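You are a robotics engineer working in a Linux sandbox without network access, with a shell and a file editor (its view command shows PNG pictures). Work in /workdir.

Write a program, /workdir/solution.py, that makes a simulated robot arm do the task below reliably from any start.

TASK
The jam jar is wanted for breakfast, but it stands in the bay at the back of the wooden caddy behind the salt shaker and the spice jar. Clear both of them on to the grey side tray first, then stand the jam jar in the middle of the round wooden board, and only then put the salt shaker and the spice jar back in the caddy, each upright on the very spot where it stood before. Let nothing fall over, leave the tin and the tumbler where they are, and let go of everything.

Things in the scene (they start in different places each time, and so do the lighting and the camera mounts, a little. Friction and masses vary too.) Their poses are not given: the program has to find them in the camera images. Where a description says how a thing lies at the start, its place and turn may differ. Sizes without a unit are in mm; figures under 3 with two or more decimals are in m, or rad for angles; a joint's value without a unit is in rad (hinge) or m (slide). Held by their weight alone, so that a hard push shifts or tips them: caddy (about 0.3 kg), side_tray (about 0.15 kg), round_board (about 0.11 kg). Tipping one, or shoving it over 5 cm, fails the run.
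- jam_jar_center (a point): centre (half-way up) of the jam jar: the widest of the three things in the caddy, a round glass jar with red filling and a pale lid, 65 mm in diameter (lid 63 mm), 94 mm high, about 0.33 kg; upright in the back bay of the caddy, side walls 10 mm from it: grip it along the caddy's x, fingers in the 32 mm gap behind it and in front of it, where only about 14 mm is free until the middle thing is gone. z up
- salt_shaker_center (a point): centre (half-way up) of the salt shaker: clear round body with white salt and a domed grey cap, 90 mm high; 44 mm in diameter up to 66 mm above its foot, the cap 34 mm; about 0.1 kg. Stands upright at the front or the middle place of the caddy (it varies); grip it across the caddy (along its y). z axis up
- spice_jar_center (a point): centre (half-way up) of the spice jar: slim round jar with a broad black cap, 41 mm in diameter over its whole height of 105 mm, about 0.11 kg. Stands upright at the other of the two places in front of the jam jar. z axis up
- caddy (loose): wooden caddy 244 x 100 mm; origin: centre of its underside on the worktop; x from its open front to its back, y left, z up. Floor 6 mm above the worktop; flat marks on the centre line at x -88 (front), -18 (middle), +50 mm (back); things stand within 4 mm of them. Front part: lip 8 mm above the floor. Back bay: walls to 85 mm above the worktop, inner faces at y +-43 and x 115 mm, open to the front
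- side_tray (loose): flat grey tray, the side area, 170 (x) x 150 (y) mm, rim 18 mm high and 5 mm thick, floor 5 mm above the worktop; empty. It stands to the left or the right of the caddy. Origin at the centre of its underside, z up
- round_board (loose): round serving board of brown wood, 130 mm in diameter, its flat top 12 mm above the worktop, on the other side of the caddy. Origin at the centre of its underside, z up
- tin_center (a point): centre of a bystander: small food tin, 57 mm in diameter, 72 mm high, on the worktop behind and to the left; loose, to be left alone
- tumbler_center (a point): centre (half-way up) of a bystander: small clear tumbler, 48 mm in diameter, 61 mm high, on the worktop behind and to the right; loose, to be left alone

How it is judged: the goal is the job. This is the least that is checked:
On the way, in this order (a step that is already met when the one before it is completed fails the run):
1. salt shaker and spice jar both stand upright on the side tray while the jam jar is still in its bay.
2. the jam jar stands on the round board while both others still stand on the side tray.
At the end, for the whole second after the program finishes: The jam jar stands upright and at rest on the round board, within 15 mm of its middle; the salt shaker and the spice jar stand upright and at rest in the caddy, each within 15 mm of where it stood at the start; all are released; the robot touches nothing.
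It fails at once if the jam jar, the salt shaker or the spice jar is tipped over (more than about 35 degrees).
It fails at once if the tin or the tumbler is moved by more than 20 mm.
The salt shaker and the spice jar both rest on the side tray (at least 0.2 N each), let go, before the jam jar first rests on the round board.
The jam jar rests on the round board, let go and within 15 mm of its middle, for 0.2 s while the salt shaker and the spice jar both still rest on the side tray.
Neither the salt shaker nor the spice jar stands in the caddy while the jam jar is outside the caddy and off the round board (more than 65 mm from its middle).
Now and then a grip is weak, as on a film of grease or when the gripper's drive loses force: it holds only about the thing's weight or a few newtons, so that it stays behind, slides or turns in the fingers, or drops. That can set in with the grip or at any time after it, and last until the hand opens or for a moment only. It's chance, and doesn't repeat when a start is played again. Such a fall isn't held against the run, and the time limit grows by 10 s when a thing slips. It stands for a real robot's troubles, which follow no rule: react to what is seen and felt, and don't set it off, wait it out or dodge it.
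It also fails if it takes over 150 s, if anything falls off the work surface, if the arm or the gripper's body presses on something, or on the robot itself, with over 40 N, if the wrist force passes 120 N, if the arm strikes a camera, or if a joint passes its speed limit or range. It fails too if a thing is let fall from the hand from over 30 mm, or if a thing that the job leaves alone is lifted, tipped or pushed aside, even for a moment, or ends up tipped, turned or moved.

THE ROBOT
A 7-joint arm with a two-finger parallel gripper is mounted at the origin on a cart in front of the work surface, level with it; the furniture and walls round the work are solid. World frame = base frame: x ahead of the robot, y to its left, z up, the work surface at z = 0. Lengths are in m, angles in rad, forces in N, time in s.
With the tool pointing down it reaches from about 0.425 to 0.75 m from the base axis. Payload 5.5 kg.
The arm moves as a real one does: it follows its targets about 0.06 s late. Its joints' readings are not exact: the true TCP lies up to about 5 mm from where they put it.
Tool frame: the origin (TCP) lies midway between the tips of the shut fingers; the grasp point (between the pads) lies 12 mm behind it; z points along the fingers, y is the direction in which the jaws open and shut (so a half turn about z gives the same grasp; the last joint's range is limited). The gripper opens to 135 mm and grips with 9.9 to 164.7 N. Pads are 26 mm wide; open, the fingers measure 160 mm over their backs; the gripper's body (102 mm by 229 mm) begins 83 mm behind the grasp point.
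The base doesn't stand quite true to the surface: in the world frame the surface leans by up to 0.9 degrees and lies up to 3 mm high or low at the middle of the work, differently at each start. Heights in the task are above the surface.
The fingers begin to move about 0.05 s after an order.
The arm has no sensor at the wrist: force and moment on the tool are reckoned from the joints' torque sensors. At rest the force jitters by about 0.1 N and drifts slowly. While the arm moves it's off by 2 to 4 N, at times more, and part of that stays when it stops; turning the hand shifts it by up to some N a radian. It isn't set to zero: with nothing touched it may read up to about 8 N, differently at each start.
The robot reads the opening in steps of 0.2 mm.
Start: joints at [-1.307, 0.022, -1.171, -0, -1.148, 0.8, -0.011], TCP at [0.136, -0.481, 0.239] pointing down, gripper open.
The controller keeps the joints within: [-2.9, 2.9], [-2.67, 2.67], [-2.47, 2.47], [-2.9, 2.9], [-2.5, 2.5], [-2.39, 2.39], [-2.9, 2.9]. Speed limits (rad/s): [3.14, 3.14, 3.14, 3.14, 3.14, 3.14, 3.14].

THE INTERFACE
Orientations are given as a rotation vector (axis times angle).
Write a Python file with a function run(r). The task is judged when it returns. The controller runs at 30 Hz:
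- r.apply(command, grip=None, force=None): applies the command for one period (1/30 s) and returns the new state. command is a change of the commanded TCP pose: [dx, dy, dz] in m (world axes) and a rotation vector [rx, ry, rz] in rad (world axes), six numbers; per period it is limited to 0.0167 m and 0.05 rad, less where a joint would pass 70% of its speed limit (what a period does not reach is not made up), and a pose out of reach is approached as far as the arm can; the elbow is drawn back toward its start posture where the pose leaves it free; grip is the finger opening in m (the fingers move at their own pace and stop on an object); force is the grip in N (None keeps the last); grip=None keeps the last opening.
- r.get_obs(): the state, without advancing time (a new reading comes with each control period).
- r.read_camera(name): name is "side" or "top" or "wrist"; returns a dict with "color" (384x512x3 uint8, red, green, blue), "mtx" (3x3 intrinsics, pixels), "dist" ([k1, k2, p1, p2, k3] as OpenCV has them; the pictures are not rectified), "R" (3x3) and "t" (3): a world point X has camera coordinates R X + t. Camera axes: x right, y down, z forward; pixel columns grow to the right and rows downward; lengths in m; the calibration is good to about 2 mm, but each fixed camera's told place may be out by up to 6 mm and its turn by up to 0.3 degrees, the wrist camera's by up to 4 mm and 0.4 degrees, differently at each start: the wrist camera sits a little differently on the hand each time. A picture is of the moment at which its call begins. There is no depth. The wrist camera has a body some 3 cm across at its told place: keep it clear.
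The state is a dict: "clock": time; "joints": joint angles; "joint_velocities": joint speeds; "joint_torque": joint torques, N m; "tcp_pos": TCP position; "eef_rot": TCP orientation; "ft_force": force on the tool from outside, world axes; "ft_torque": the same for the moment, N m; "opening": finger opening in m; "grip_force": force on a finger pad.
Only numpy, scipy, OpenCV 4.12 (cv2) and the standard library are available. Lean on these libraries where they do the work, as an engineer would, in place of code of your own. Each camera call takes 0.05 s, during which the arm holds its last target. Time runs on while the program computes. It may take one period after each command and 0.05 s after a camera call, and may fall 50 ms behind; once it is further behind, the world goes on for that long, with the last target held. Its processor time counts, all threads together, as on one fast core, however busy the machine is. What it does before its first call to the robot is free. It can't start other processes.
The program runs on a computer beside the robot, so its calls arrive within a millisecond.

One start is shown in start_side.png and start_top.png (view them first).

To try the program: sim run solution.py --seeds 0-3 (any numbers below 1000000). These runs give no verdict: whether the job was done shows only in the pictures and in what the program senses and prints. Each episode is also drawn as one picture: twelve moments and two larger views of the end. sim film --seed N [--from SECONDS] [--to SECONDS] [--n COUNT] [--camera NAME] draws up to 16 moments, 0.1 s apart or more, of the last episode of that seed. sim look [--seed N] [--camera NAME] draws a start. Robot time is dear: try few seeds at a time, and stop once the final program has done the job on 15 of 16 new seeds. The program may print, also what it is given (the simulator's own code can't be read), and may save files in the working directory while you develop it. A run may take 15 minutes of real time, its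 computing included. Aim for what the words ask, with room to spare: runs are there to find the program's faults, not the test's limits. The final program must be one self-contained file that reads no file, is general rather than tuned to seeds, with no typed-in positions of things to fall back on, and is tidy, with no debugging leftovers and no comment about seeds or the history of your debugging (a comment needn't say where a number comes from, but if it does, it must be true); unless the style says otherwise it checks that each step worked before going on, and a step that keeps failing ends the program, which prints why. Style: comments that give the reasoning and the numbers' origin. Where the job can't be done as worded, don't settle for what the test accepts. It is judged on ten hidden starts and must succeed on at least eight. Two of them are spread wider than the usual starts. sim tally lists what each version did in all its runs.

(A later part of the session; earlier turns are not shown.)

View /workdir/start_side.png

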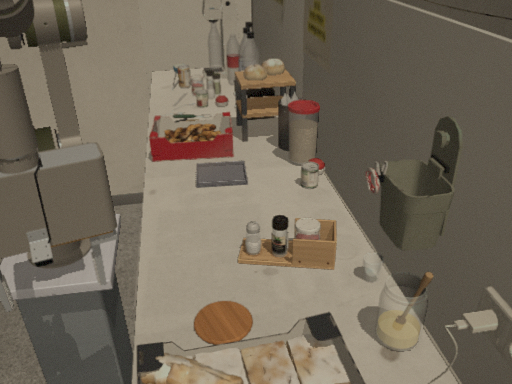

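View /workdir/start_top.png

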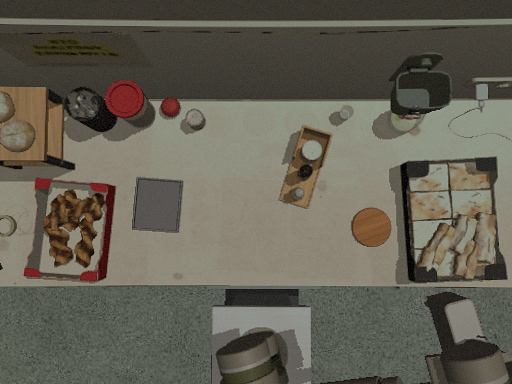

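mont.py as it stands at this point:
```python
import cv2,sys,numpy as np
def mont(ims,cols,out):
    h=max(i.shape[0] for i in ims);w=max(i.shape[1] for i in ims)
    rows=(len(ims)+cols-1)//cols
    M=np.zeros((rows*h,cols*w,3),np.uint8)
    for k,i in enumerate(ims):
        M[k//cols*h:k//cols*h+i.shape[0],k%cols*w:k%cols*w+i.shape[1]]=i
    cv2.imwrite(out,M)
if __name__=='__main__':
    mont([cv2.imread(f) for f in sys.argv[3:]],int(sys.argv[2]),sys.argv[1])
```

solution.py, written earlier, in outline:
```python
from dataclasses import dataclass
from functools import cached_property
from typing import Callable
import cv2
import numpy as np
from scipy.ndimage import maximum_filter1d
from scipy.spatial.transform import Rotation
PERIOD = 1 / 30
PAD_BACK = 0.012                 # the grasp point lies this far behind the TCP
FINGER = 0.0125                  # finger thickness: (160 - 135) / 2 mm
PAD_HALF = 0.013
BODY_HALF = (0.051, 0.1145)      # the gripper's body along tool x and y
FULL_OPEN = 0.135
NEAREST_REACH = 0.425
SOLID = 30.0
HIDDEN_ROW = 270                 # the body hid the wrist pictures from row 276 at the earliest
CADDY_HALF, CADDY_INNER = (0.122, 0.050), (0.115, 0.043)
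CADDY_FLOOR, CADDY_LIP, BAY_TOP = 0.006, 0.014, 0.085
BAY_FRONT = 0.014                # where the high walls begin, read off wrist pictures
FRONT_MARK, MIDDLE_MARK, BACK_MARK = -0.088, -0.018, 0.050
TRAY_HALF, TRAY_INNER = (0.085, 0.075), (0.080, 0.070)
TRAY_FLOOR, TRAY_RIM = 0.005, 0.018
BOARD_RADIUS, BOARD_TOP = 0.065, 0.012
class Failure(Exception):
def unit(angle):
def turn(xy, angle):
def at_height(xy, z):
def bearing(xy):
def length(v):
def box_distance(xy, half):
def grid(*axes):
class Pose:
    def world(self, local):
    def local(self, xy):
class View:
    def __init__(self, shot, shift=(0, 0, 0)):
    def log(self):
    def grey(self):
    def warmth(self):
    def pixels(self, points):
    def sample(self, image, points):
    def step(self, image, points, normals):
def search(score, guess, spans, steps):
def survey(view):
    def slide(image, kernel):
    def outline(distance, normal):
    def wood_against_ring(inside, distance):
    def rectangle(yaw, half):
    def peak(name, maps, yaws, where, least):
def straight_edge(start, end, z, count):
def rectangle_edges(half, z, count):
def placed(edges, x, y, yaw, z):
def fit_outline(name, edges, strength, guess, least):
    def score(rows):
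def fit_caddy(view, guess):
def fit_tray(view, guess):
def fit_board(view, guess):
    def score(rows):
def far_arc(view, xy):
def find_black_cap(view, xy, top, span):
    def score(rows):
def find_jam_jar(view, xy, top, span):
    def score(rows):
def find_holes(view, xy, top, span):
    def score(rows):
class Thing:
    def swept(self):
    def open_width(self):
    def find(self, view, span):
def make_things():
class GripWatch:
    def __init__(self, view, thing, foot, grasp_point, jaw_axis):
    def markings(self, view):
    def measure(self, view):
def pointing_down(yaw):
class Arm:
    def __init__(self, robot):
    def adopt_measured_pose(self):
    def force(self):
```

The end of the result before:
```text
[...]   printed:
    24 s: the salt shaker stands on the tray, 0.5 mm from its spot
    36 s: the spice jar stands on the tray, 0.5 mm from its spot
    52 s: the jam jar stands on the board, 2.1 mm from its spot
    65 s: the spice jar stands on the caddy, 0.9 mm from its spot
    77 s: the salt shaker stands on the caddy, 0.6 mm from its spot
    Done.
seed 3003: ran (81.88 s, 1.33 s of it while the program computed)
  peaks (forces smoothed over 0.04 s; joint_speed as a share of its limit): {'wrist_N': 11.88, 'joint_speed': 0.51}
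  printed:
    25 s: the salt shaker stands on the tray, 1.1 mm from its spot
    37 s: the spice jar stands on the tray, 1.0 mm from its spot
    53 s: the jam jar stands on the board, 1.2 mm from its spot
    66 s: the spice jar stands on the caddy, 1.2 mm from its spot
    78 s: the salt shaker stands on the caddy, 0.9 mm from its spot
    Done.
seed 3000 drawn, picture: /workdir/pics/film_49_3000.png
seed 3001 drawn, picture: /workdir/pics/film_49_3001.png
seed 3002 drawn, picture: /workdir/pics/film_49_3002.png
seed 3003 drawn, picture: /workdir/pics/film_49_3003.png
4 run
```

```bash
cd /workdir; for r in 3004-3007 3008-3011 3012-3015; do sim run solution.py --seeds $r | grep -v "drawn"; done; sim tally
python3 - <<'E'
import cv2,glob
from mont import mont
mont([cv2.imread(glob.glob(f'pics/film_*_{s}.png')[0])[755:1030,690:1110] for s in range(3000,3016)],4,'m.png')
E
```

View /workdir/m.png

```text
seed 3004: ran (88.17 s, 1.5 s of it while the program computed)
  peaks (forces smoothed over 0.04 s; joint_speed as a share of its limit): {'wrist_N': 13.77, 'joint_speed': 0.57}
  printed:
    23 s: the spice jar stands on the tray, 0.6 mm from its spot
    36 s: the salt shaker stands on the tray, 0.1 mm from its spot
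    59 s: the jam jar stands on the board, 1.0 mm from its spot
    73 s: the salt shaker stands on the caddy, 1.4 mm from its spot
    84 s: the spice jar stands on the caddy, 1.0 mm from its spot
    Done.
seed 3005: ran (87.66 s, 1.54 s of it while the program computed)
  peaks (forces smoothed over 0.04 s; joint_speed as a share of its limit): {'wrist_N': 12.53, 'joint_speed': 0.43}
  printed:
    26 s: the spice jar stands on the tray, 2.1 mm from its spot
    40 s: the salt shaker stands on the tray, 1.7 mm from its spot
    56 s: the jam jar stands on the board, 1.6 mm from its spot
    71 s: the salt shaker stands on the caddy, 0.8 mm from its spot
    84 s: the spice jar stands on the caddy, 1.2 mm from its spot
    Done.
seed 3006: ran (94.13 s, 1.4 s of it while the program computed)
  peaks (forces smoothed over 0.04 s; joint_speed as a share of its limit): {'wrist_N': 11.07, 'joint_speed': 0.5}
  printed:
    27 s: the salt shaker stands on the tray, 1.2 mm from its spot
    43 s: the spice jar stands on the tray, 0.7 mm from its spot
    60 s: the jam jar stands on the board, 1.1 mm from its spot
    75 s: the spice jar stands on the caddy, 1.2 mm from its spot
    90 s: the salt shaker stands on the caddy, 1.1 mm from its spot
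    Done.
seed 3007: ran (87.23 s, 1.5 s of it while the program computed)
  peaks (forces smoothed over 0.04 s; joint_speed as a share of its limit): {'wrist_N': 11.47, 'joint_speed': 0.5}
  printed:
    26 s: the spice jar stands on the tray, 0.4 mm from its spot
    39 s: the salt shaker stands on the tray, 0.2 mm from its spot
    56 s: the jam jar stands on the board, 1.0 mm from its spot
    70 s: the salt shaker stands on the caddy, 0.8 mm from its spot
    83 s: the spice jar stands on the caddy, 0.4 mm from its spot
    Done.
4 run
seed 3008: ran (87.83 s, 1.65 s of it while the program computed)
  peaks (forces smoothed over 0.04 s; joint_speed as a share of its limit): {'wrist_N': 13.54, 'joint_speed': 0.53}
  printed:
    26 s: the salt shaker stands on the tray, 1.1 mm from its spot
    40 s: the spice jar stands on the tray, 0.6 mm from its spot
    56 s: the jam jar stands on the board, 0.9 mm from its spot
    70 s: the spice jar stands on the caddy, 0.8 mm from its spot
    84 s: the salt shaker stands on the caddy, 0.4 mm from its spot
    Done.
seed 3009: ran (79.07 s, 1.58 s of it while the program computed)
  peaks (forces smoothed over 0.04 s; joint_speed as a share of its limit): {'wrist_N': 13.56, 'joint_speed': 0.53}
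  printed:
    23 s: the spice jar stands on the tray, 1.3 mm from its spot
    36 s: the salt shaker stands on the tray, 0.1 mm from its spot
    51 s: the jam jar stands on the board, 0.4 mm from its spot
    65 s: the salt shaker stands on the caddy, 0.6 mm from its spot
    75 s: the spice jar stands on the caddy, 0.5 mm from its spot
    Done.
seed 3010: ran (79.89 s, 1.09 s of it while the program computed)
  peaks (forces smoothed over 0.04 s; joint_speed as a share of its limit): {'wrist_N': 11.21, 'joint_speed': 0.51}
  printed:
    23 s: the salt shaker stands on the tray, 0.6 mm from its spot
    35 s: the spice jar stands on the tray, 1.3 mm from its spot
    52 s: the jam jar stands on the board, 1.6 mm from its spot
    65 s: the spice jar stands on the caddy, 1.7 mm from its spot
    76 s: the salt shaker stands on the caddy, 1.0 mm from its spot
    Done.
seed 3011: ran (79.9 s, 1.65 s of it while the program computed)
  peaks (forces smoothed over 0.04 s; joint_speed as a share of its limit): {'wrist_N': 12.76, 'joint_speed': 0.57}
  printed:
    24 s: the salt shaker stands on the tray, 0.6 mm from its spot
    36 s: the spice jar stands on the tray, 0.3 mm from its spot
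    52 s: the jam jar stands on the board, 1.8 mm from its spot
    64 s: the spice jar stands on the caddy, 0.5 mm from its spot
    76 s: the salt shaker stands on the caddy, 0.2 mm from its spot
    Done.
4 run
seed 3012: ran (80.48 s, 0.98 s of it while the program computed)
  peaks (forces smoothed over 0.04 s; joint_speed as a share of its limit): {'wrist_N': 10.79, 'joint_speed': 0.45}
  printed:
    24 s: the salt shaker stands on the tray, 1.2 mm from its spot
    36 s: the spice jar stands on the tray, 1.0 mm from its spot
    51 s: the jam jar stands on the board, 1.1 mm from its spot
    64 s: the spice jar stands on the caddy, 0.6 mm from its spot
    77 s: the salt shaker stands on the caddy, 0.4 mm from its spot
    Done.
seed 3013: ran (85.55 s, 1.68 s of it while the program computed)
  peaks (forces smoothed over 0.04 s; joint_speed as a share of its limit): {'wrist_N': 12.41, 'joint_speed': 0.55}
  printed:
    25 s: the spice jar stands on the tray, 1.2 mm from its spot
    39 s: the salt shaker stands on the tray, 0.9 mm from its spot
    55 s: the jam jar stands on the board, 0.7 mm from its spot
    69 s: the salt shaker stands on the caddy, 0.8 mm from its spot
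    82 s: the spice jar stands on the caddy, 1.4 mm from its spot
    Done.
seed 3014: ran (78.09 s, 1.71 s of it while the program computed)
  peaks (forces smoothed over 0.04 s; joint_speed as a share of its limit): {'wrist_N': 10.6, 'joint_speed': 0.49}
  printed:
    23 s: the spice jar stands on the tray, 1.4 mm from its spot
    34 s: the salt shaker stands on the tray, 0.3 mm from its spot
    51 s: the jam jar stands on the board, 0.7 mm from its spot
    63 s: the salt shaker stands on the caddy, 0.3 mm from its spot
    74 s: the spice jar stands on the caddy, 1.2 mm from its spot
    Done.
seed 3015: ran (79.03 s, 1.36 s of it while the program computed)
  peaks (forces smoothed over 0.04 s; joint_speed as a share of its limit): {'wrist_N': 12.96, 'joint_speed': 0.57}
  printed:
    23 s: the salt shaker stands on the tray, 0.7 mm from its spot
    35 s: the spice jar stands on the tray, 1.4 mm from its spot
    51 s: the jam jar stands on the board, 1.6 mm from its spot
    64 s: the spice jar stands on the caddy, 1.5 mm from its spot
    75 s: the salt shaker stands on the caddy, 0.6 mm from its spot
    Done.
4 run
versions 1-6: 8 runs
version 7, dev.py: 1 runs, on seeds 20; peak wrist force 3 N, highest fall 0 mm, largest shift of a thing to be left alone 42 mm
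version 8, dev.py: 1 runs, on seeds 20; peak wrist force 9 N, highest fall 6 mm, largest shift of a thing to be left alone 199 mm
version 9, dev.py: 1 runs, on seeds 20; peak wrist force 42 N, highest fall 13 mm, largest shift of a thing to be left alone 258 mm
version 10, dev.py: 1 runs, on seeds 20; peak wrist force 13 N, highest fall 10 mm, largest shift of a thing to be left alone 1 mm
version 11, dev.py: 4 runs, on seeds 4-5,10,12; peak wrist force 57 N, highest fall 0 mm, largest shift of a thing to be left alone 206 mm
version 12, dev.py: 4 runs, on seeds 0,62,70,72; peak wrist force 68 N, highest fall 2 mm, largest shift of a thing to be left alone 238 mm
version 13, dev.py: 2 runs, on seeds 60,62; peak wrist force 17 N, highest fall 0 mm, largest shift of a thing to be left alone 2 mm
version 14, solution.py: 4 runs, on seeds 1000-1003; peak wrist force 43 N, highest fall 1 mm, largest shift of a thing to be left alone 2 mm
version 15, dev.py: 1 runs, on seeds 1002; peak wrist force 2 N, highest fall 0 mm, largest shift of a thing to be left alone 0 mm
version 16, solution.py: 16 runs, on seeds 2000-2015; peak wrist force 17 N, highest fall 0 mm, largest shift of a thing to be left alone 361 mm
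version 17, dev.py: 1 runs, on seeds 2011; peak wrist force 15 N, highest fall 0 mm, largest shift of a thing to be left alone 362 mm
version 18, solution.py as it stands: 17 runs, on seeds 2011,3000-3015; peak wrist force 15 N, highest fall 0 mm, largest shift of a thing to be left alone 2 mm
```

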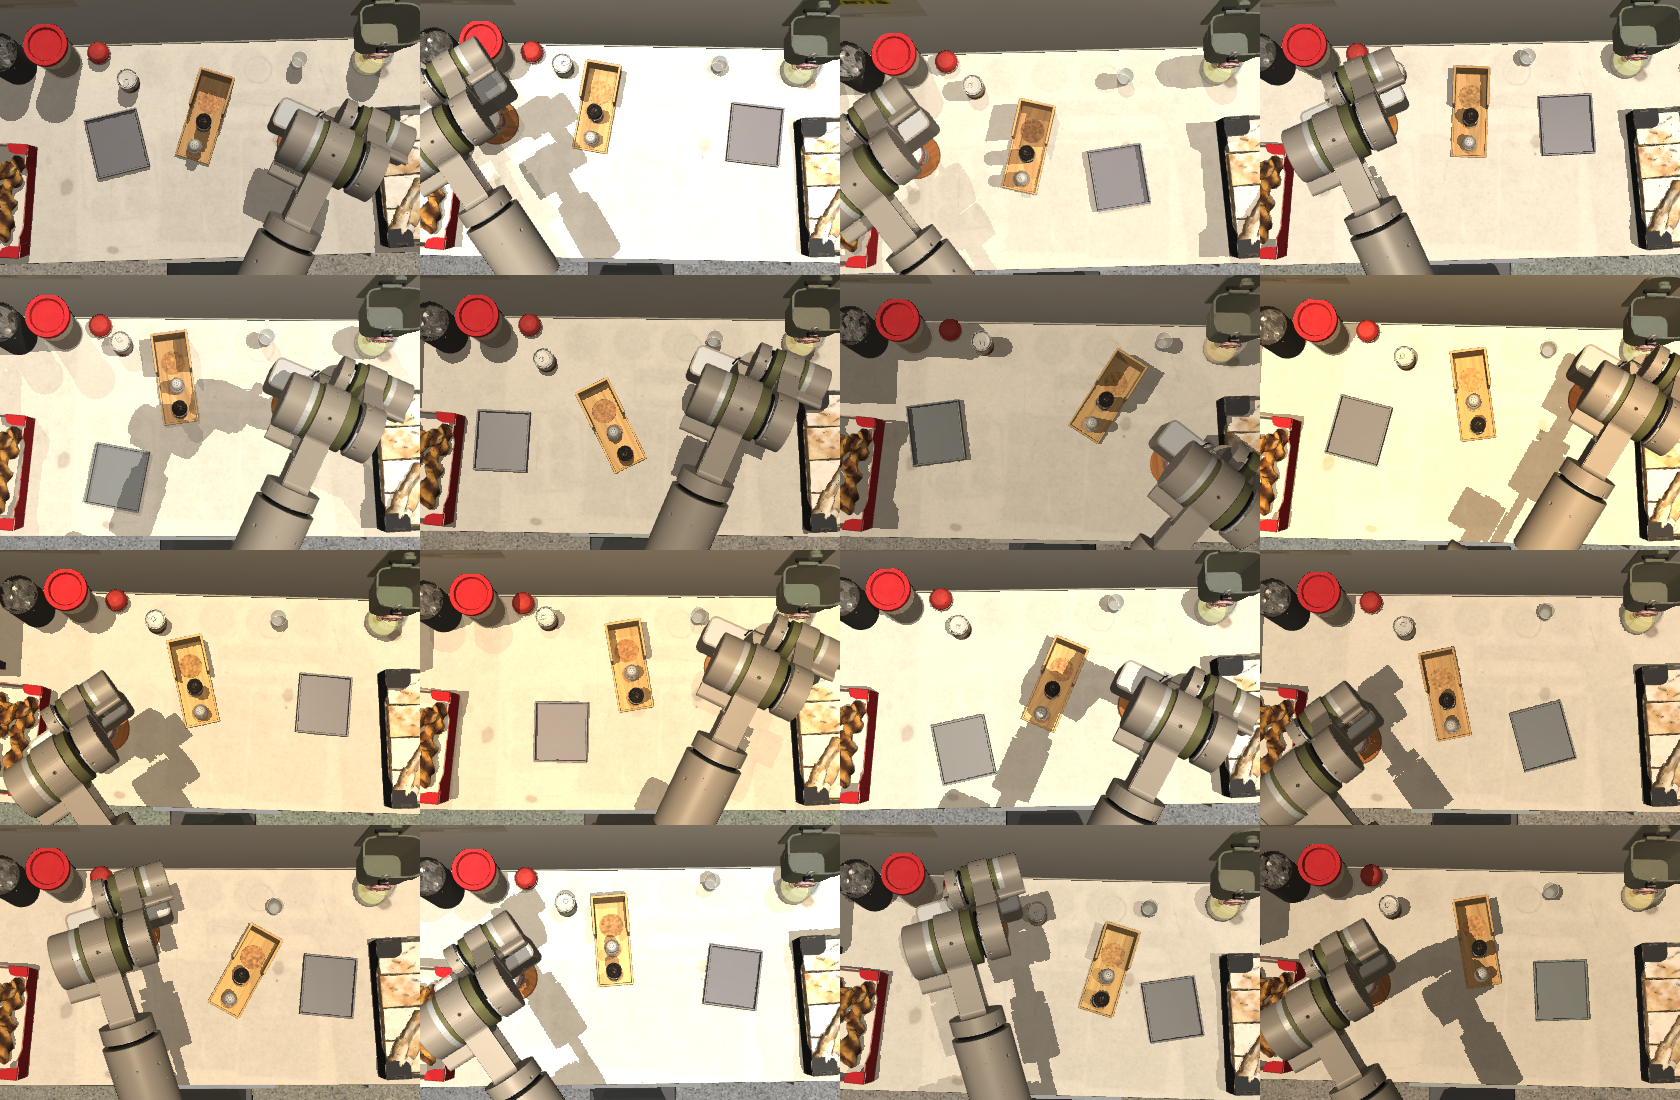

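```bash
cd /workdir; (cat solution.py rec.py inj.py; echo "PLAN=[(0,99),None,(0.045,0.2),None,(0.11,99),None,None,None]") > dev.py; sim run dev.py --seeds 3000 | cut -c1-200; sim tally | tail -2; grep -n -i "seed\|debug\|open(" solution.py; mkdir -p dev_files; mv *.txt t?.py tw.py p0.py p1*.py vis.py an.py mont.py rec.py inj.py dev.py v15of16.py m*.png tops dev_files/; rm -rf d; ls
```

```text
seed 3000: ran (23.48 s, 1.47 s of it while the program computed)
  peaks (forces smoothed over 0.04 s; joint_speed as a share of its limit): {'wrist_N': 3.06, 'joint_speed': 0.52}
  printed:
    t 11.8 cam [ 2. -2.  0.] wall 0.833 ('caddy', array([606.1,  12. ]), -18.4, -7.5) ('tray', array([539.5, 258.6]), 12.8, -7.5) ('board', array([ 526.8, -253.7]), 0.0, -4.5) [('salt shaker', array([
      inject 15.82 (0, 99)
    16 s: standing the salt shaker down early: it has slid 10 mm and turned -12 degrees
    Stopped: the salt shaker is not seen standing where it should (score 0.39).
    find [('sal', 0.96), ('sal', 0.96), ('sal', 0.96), ('sal', 0.27), ('sal', 0.44), ('sal', 0.41), ('sal', 0.39)]
    touch [None]
    min match [['sal', 0.14]]
    saved 1365
seed 3000 drawn, picture: /workdir/pics/film_62_3000.png
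1 run
version 18, solution.py as it stands: 17 runs, on seeds 2011,3000-3015; peak wrist force 15 N, highest fall 0 mm, largest shift of a thing to be left alone 2 mm
version 19, dev.py: 1 runs, on seeds 3000; peak wrist force 3 N, highest fall 4 mm, largest shift of a thing to be left alone 148 mm
dev_files
pics
solution.py
start_side.png
start_top.png
mv: cannot stat 'tw.py': No such file or directory
```

```bash
cd /workdir; mkdir -p d; cp dev_files/{mont,an,rec,inj,tw}.py .; a=$(sim film --seed 3000 --from 15.6 --to 18.6 --n 16 --camera wrist | awk '{print $2}'); cp $a m.png
```

View /workdir/m.png

View /workdir/pics/film_62_3000.png

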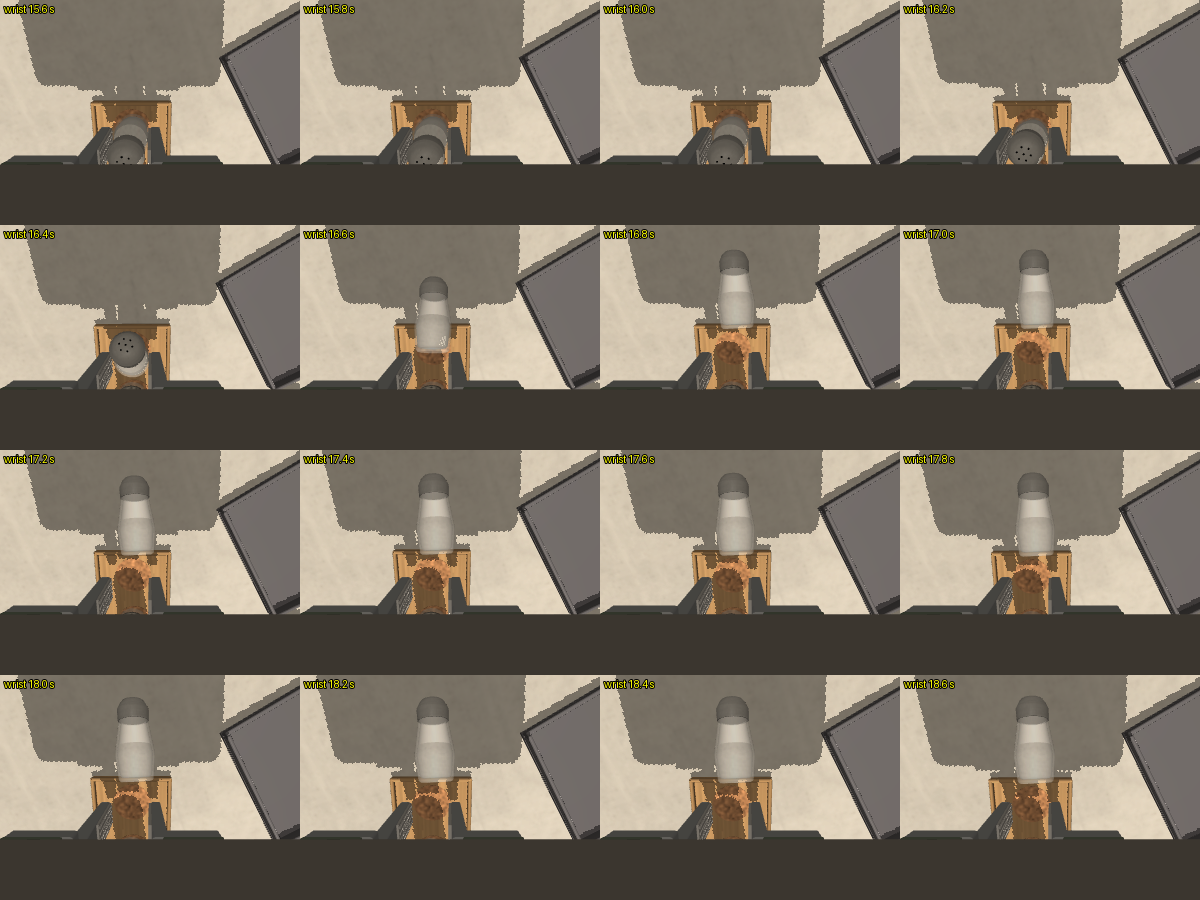

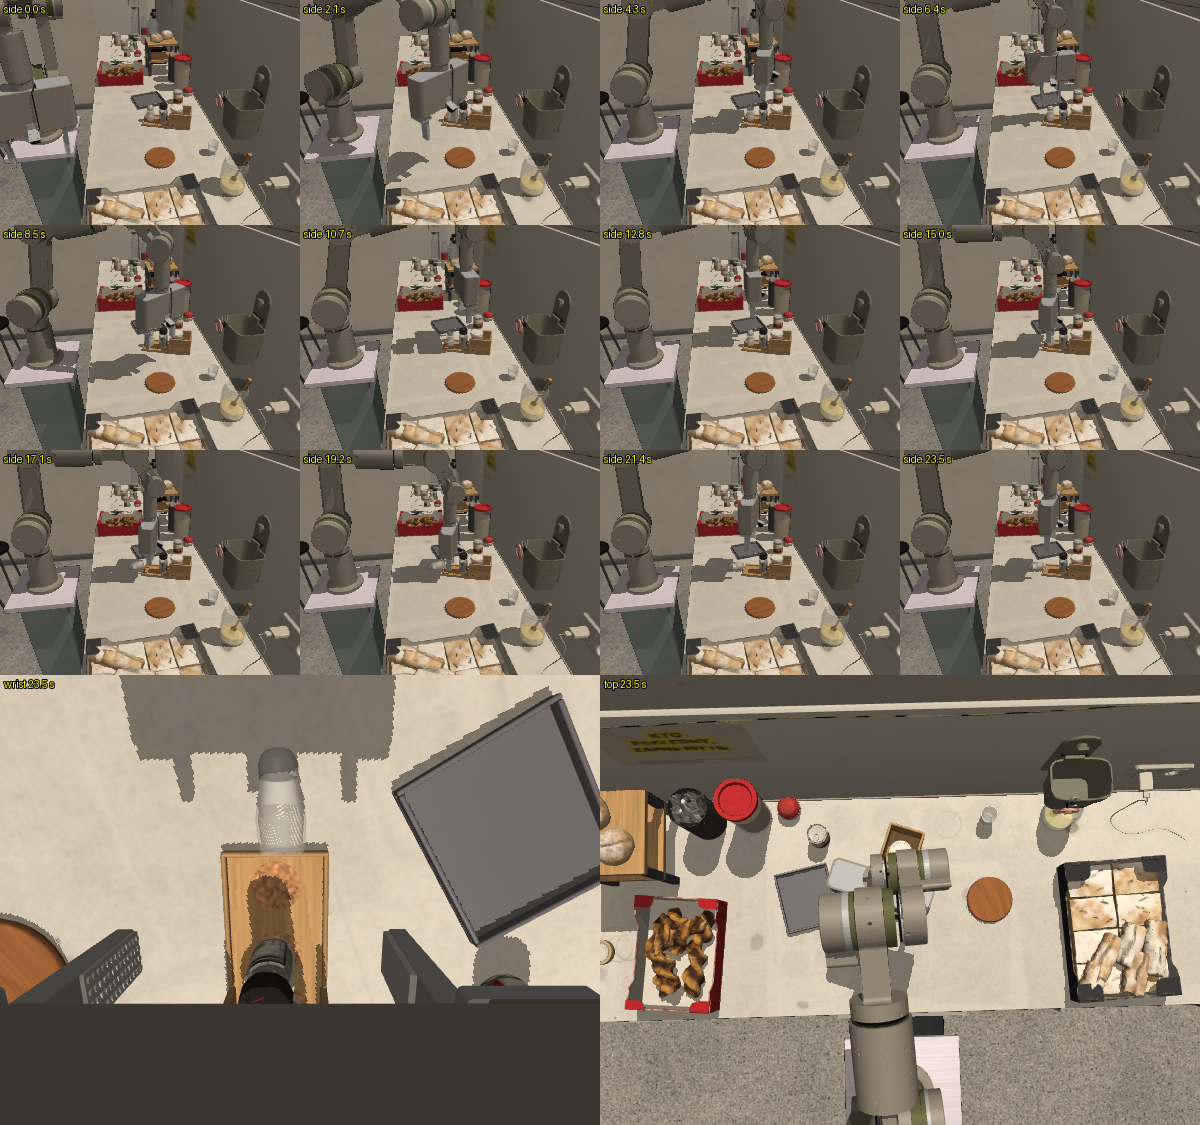

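```bash
cd /workdir; mkdir -p d; (cat solution.py rec.py inj.py; echo "PLAN=[(0.045,0.2),None,(0,99),None,(0.11,99),None,None,None]") > dev.py; sim run dev.py --seeds 3000 | cut -c1-200; sim tally | tail -3; grep -n -i "seed\|debug\|open(" solution.py; cp $(ls -t pics/film_*_3000.png | head -1) m.png
```

View /workdir/m.png

```text
seed 3000: ran (109.56 s, 1.66 s of it while the program computed)
  peaks (forces smoothed over 0.04 s; joint_speed as a share of its limit): {'wrist_N': 10.62, 'joint_speed': 0.52}
  printed:
    t 12.1 cam [ 1.9 -2.   0. ] wall 0.833 ('caddy', array([606.2,  12. ]), -18.5, -7.5) ('tray', array([539.6, 258.8]), 12.7, -7.8) ('board', array([ 526.8, -253.5]), 0.0, -4.0) [('salt shaker', arra
      inject 17.75 (0.045, 0.2)
    18 s: standing the salt shaker down early: the grip has weakened
    33 s: the salt shaker stands on the tray, 0.2 mm from its spot
      inject 36.53 (0, 99)
    37 s: standing the spice jar down early: it has slid 8 mm and turned 0 degrees
    51 s: the spice jar stands on the tray, 0.6 mm from its spot
      inject 59.98 (0.11, 99)
    60 s: standing the jam jar down early: it has slid 26 mm and turned 0 degrees
    82 s: the jam jar stands on the board, 1.6 mm from its spot
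    95 s: the spice jar stands on the caddy, 1.3 mm from its spot
    106 s: the salt shaker stands on the caddy, 0.6 mm from its spot
    Done.
    find [('sal', 0.96), ('sal', 0.94), ('sal', 0.96), ('sal', 0.96), ('sal', 0.95), ('spi', 0.9), ('spi', 0.89), ('spi', 0.95), ('jam', 0.89), ('jam', 0.96), ('jam', 0.96), ('jam', 0.8), ('spi', 0.95
    touch [1.3, 0.4, None, -0.2, None, None, -2.4, 1.2, -0.3]
    min match [['sal', 0.58], ['sal', 0.92], ['spi', 0.63], ['spi', 0.9], ['jam', 0.31], ['jam', 0.84], ['spi', 0.89], ['sal', 0.83]]
    saved 1365
seed 3000 drawn, picture: /workdir/pics/film_63_3000.png
1 run
version 18, solution.py as it stands: 17 runs, on seeds 2011,3000-3015; peak wrist force 15 N, highest fall 0 mm, largest shift of a thing to be left alone 2 mm
version 19, dev.py: 1 runs, on seeds 3000; peak wrist force 3 N, highest fall 4 mm, largest shift of a thing to be left alone 148 mm
version 20, dev.py: 1 runs, on seeds 3000; peak wrist force 11 N, highest fall 0 mm, largest shift of a thing to be left alone 1 mm
```

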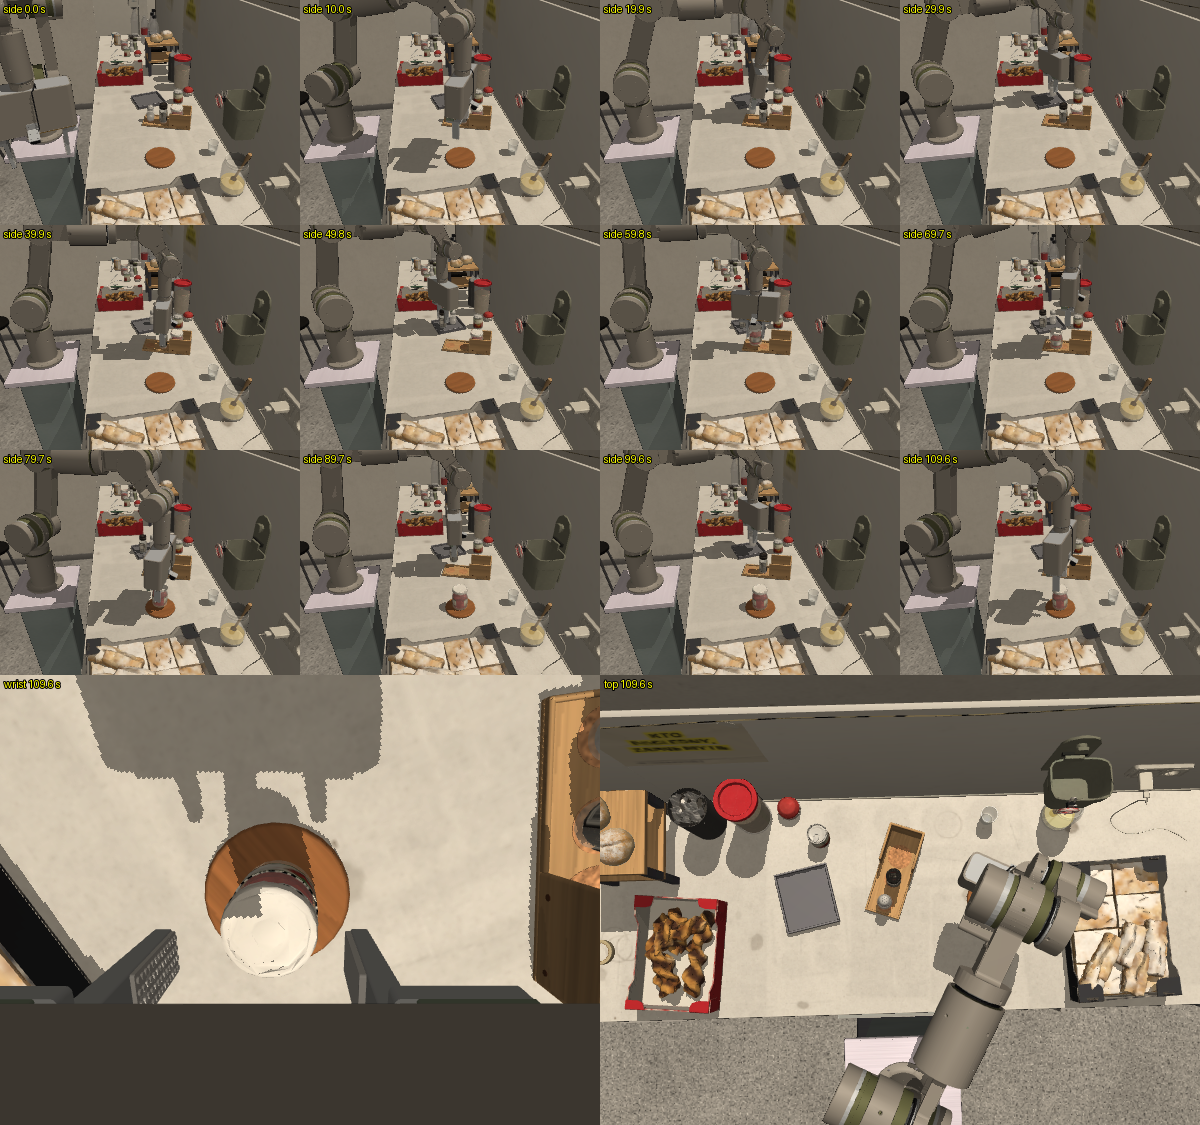

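```bash
cd /workdir; mv -f mont.py an.py rec.py inj.py tw.py dev.py m.png dev_files/ 2>/dev/null; rm -rf d __pycache__; python3 -B -c "import solution"; sim tally | grep "as it stands"; ls
```

```text
version 18, solution.py as it stands: 17 runs, on seeds 2011,3000-3015; peak wrist force 15 N, highest fall 0 mm, largest shift of a thing to be left alone 2 mm
dev_files
pics
solution.py
start_side.png
start_top.png
```

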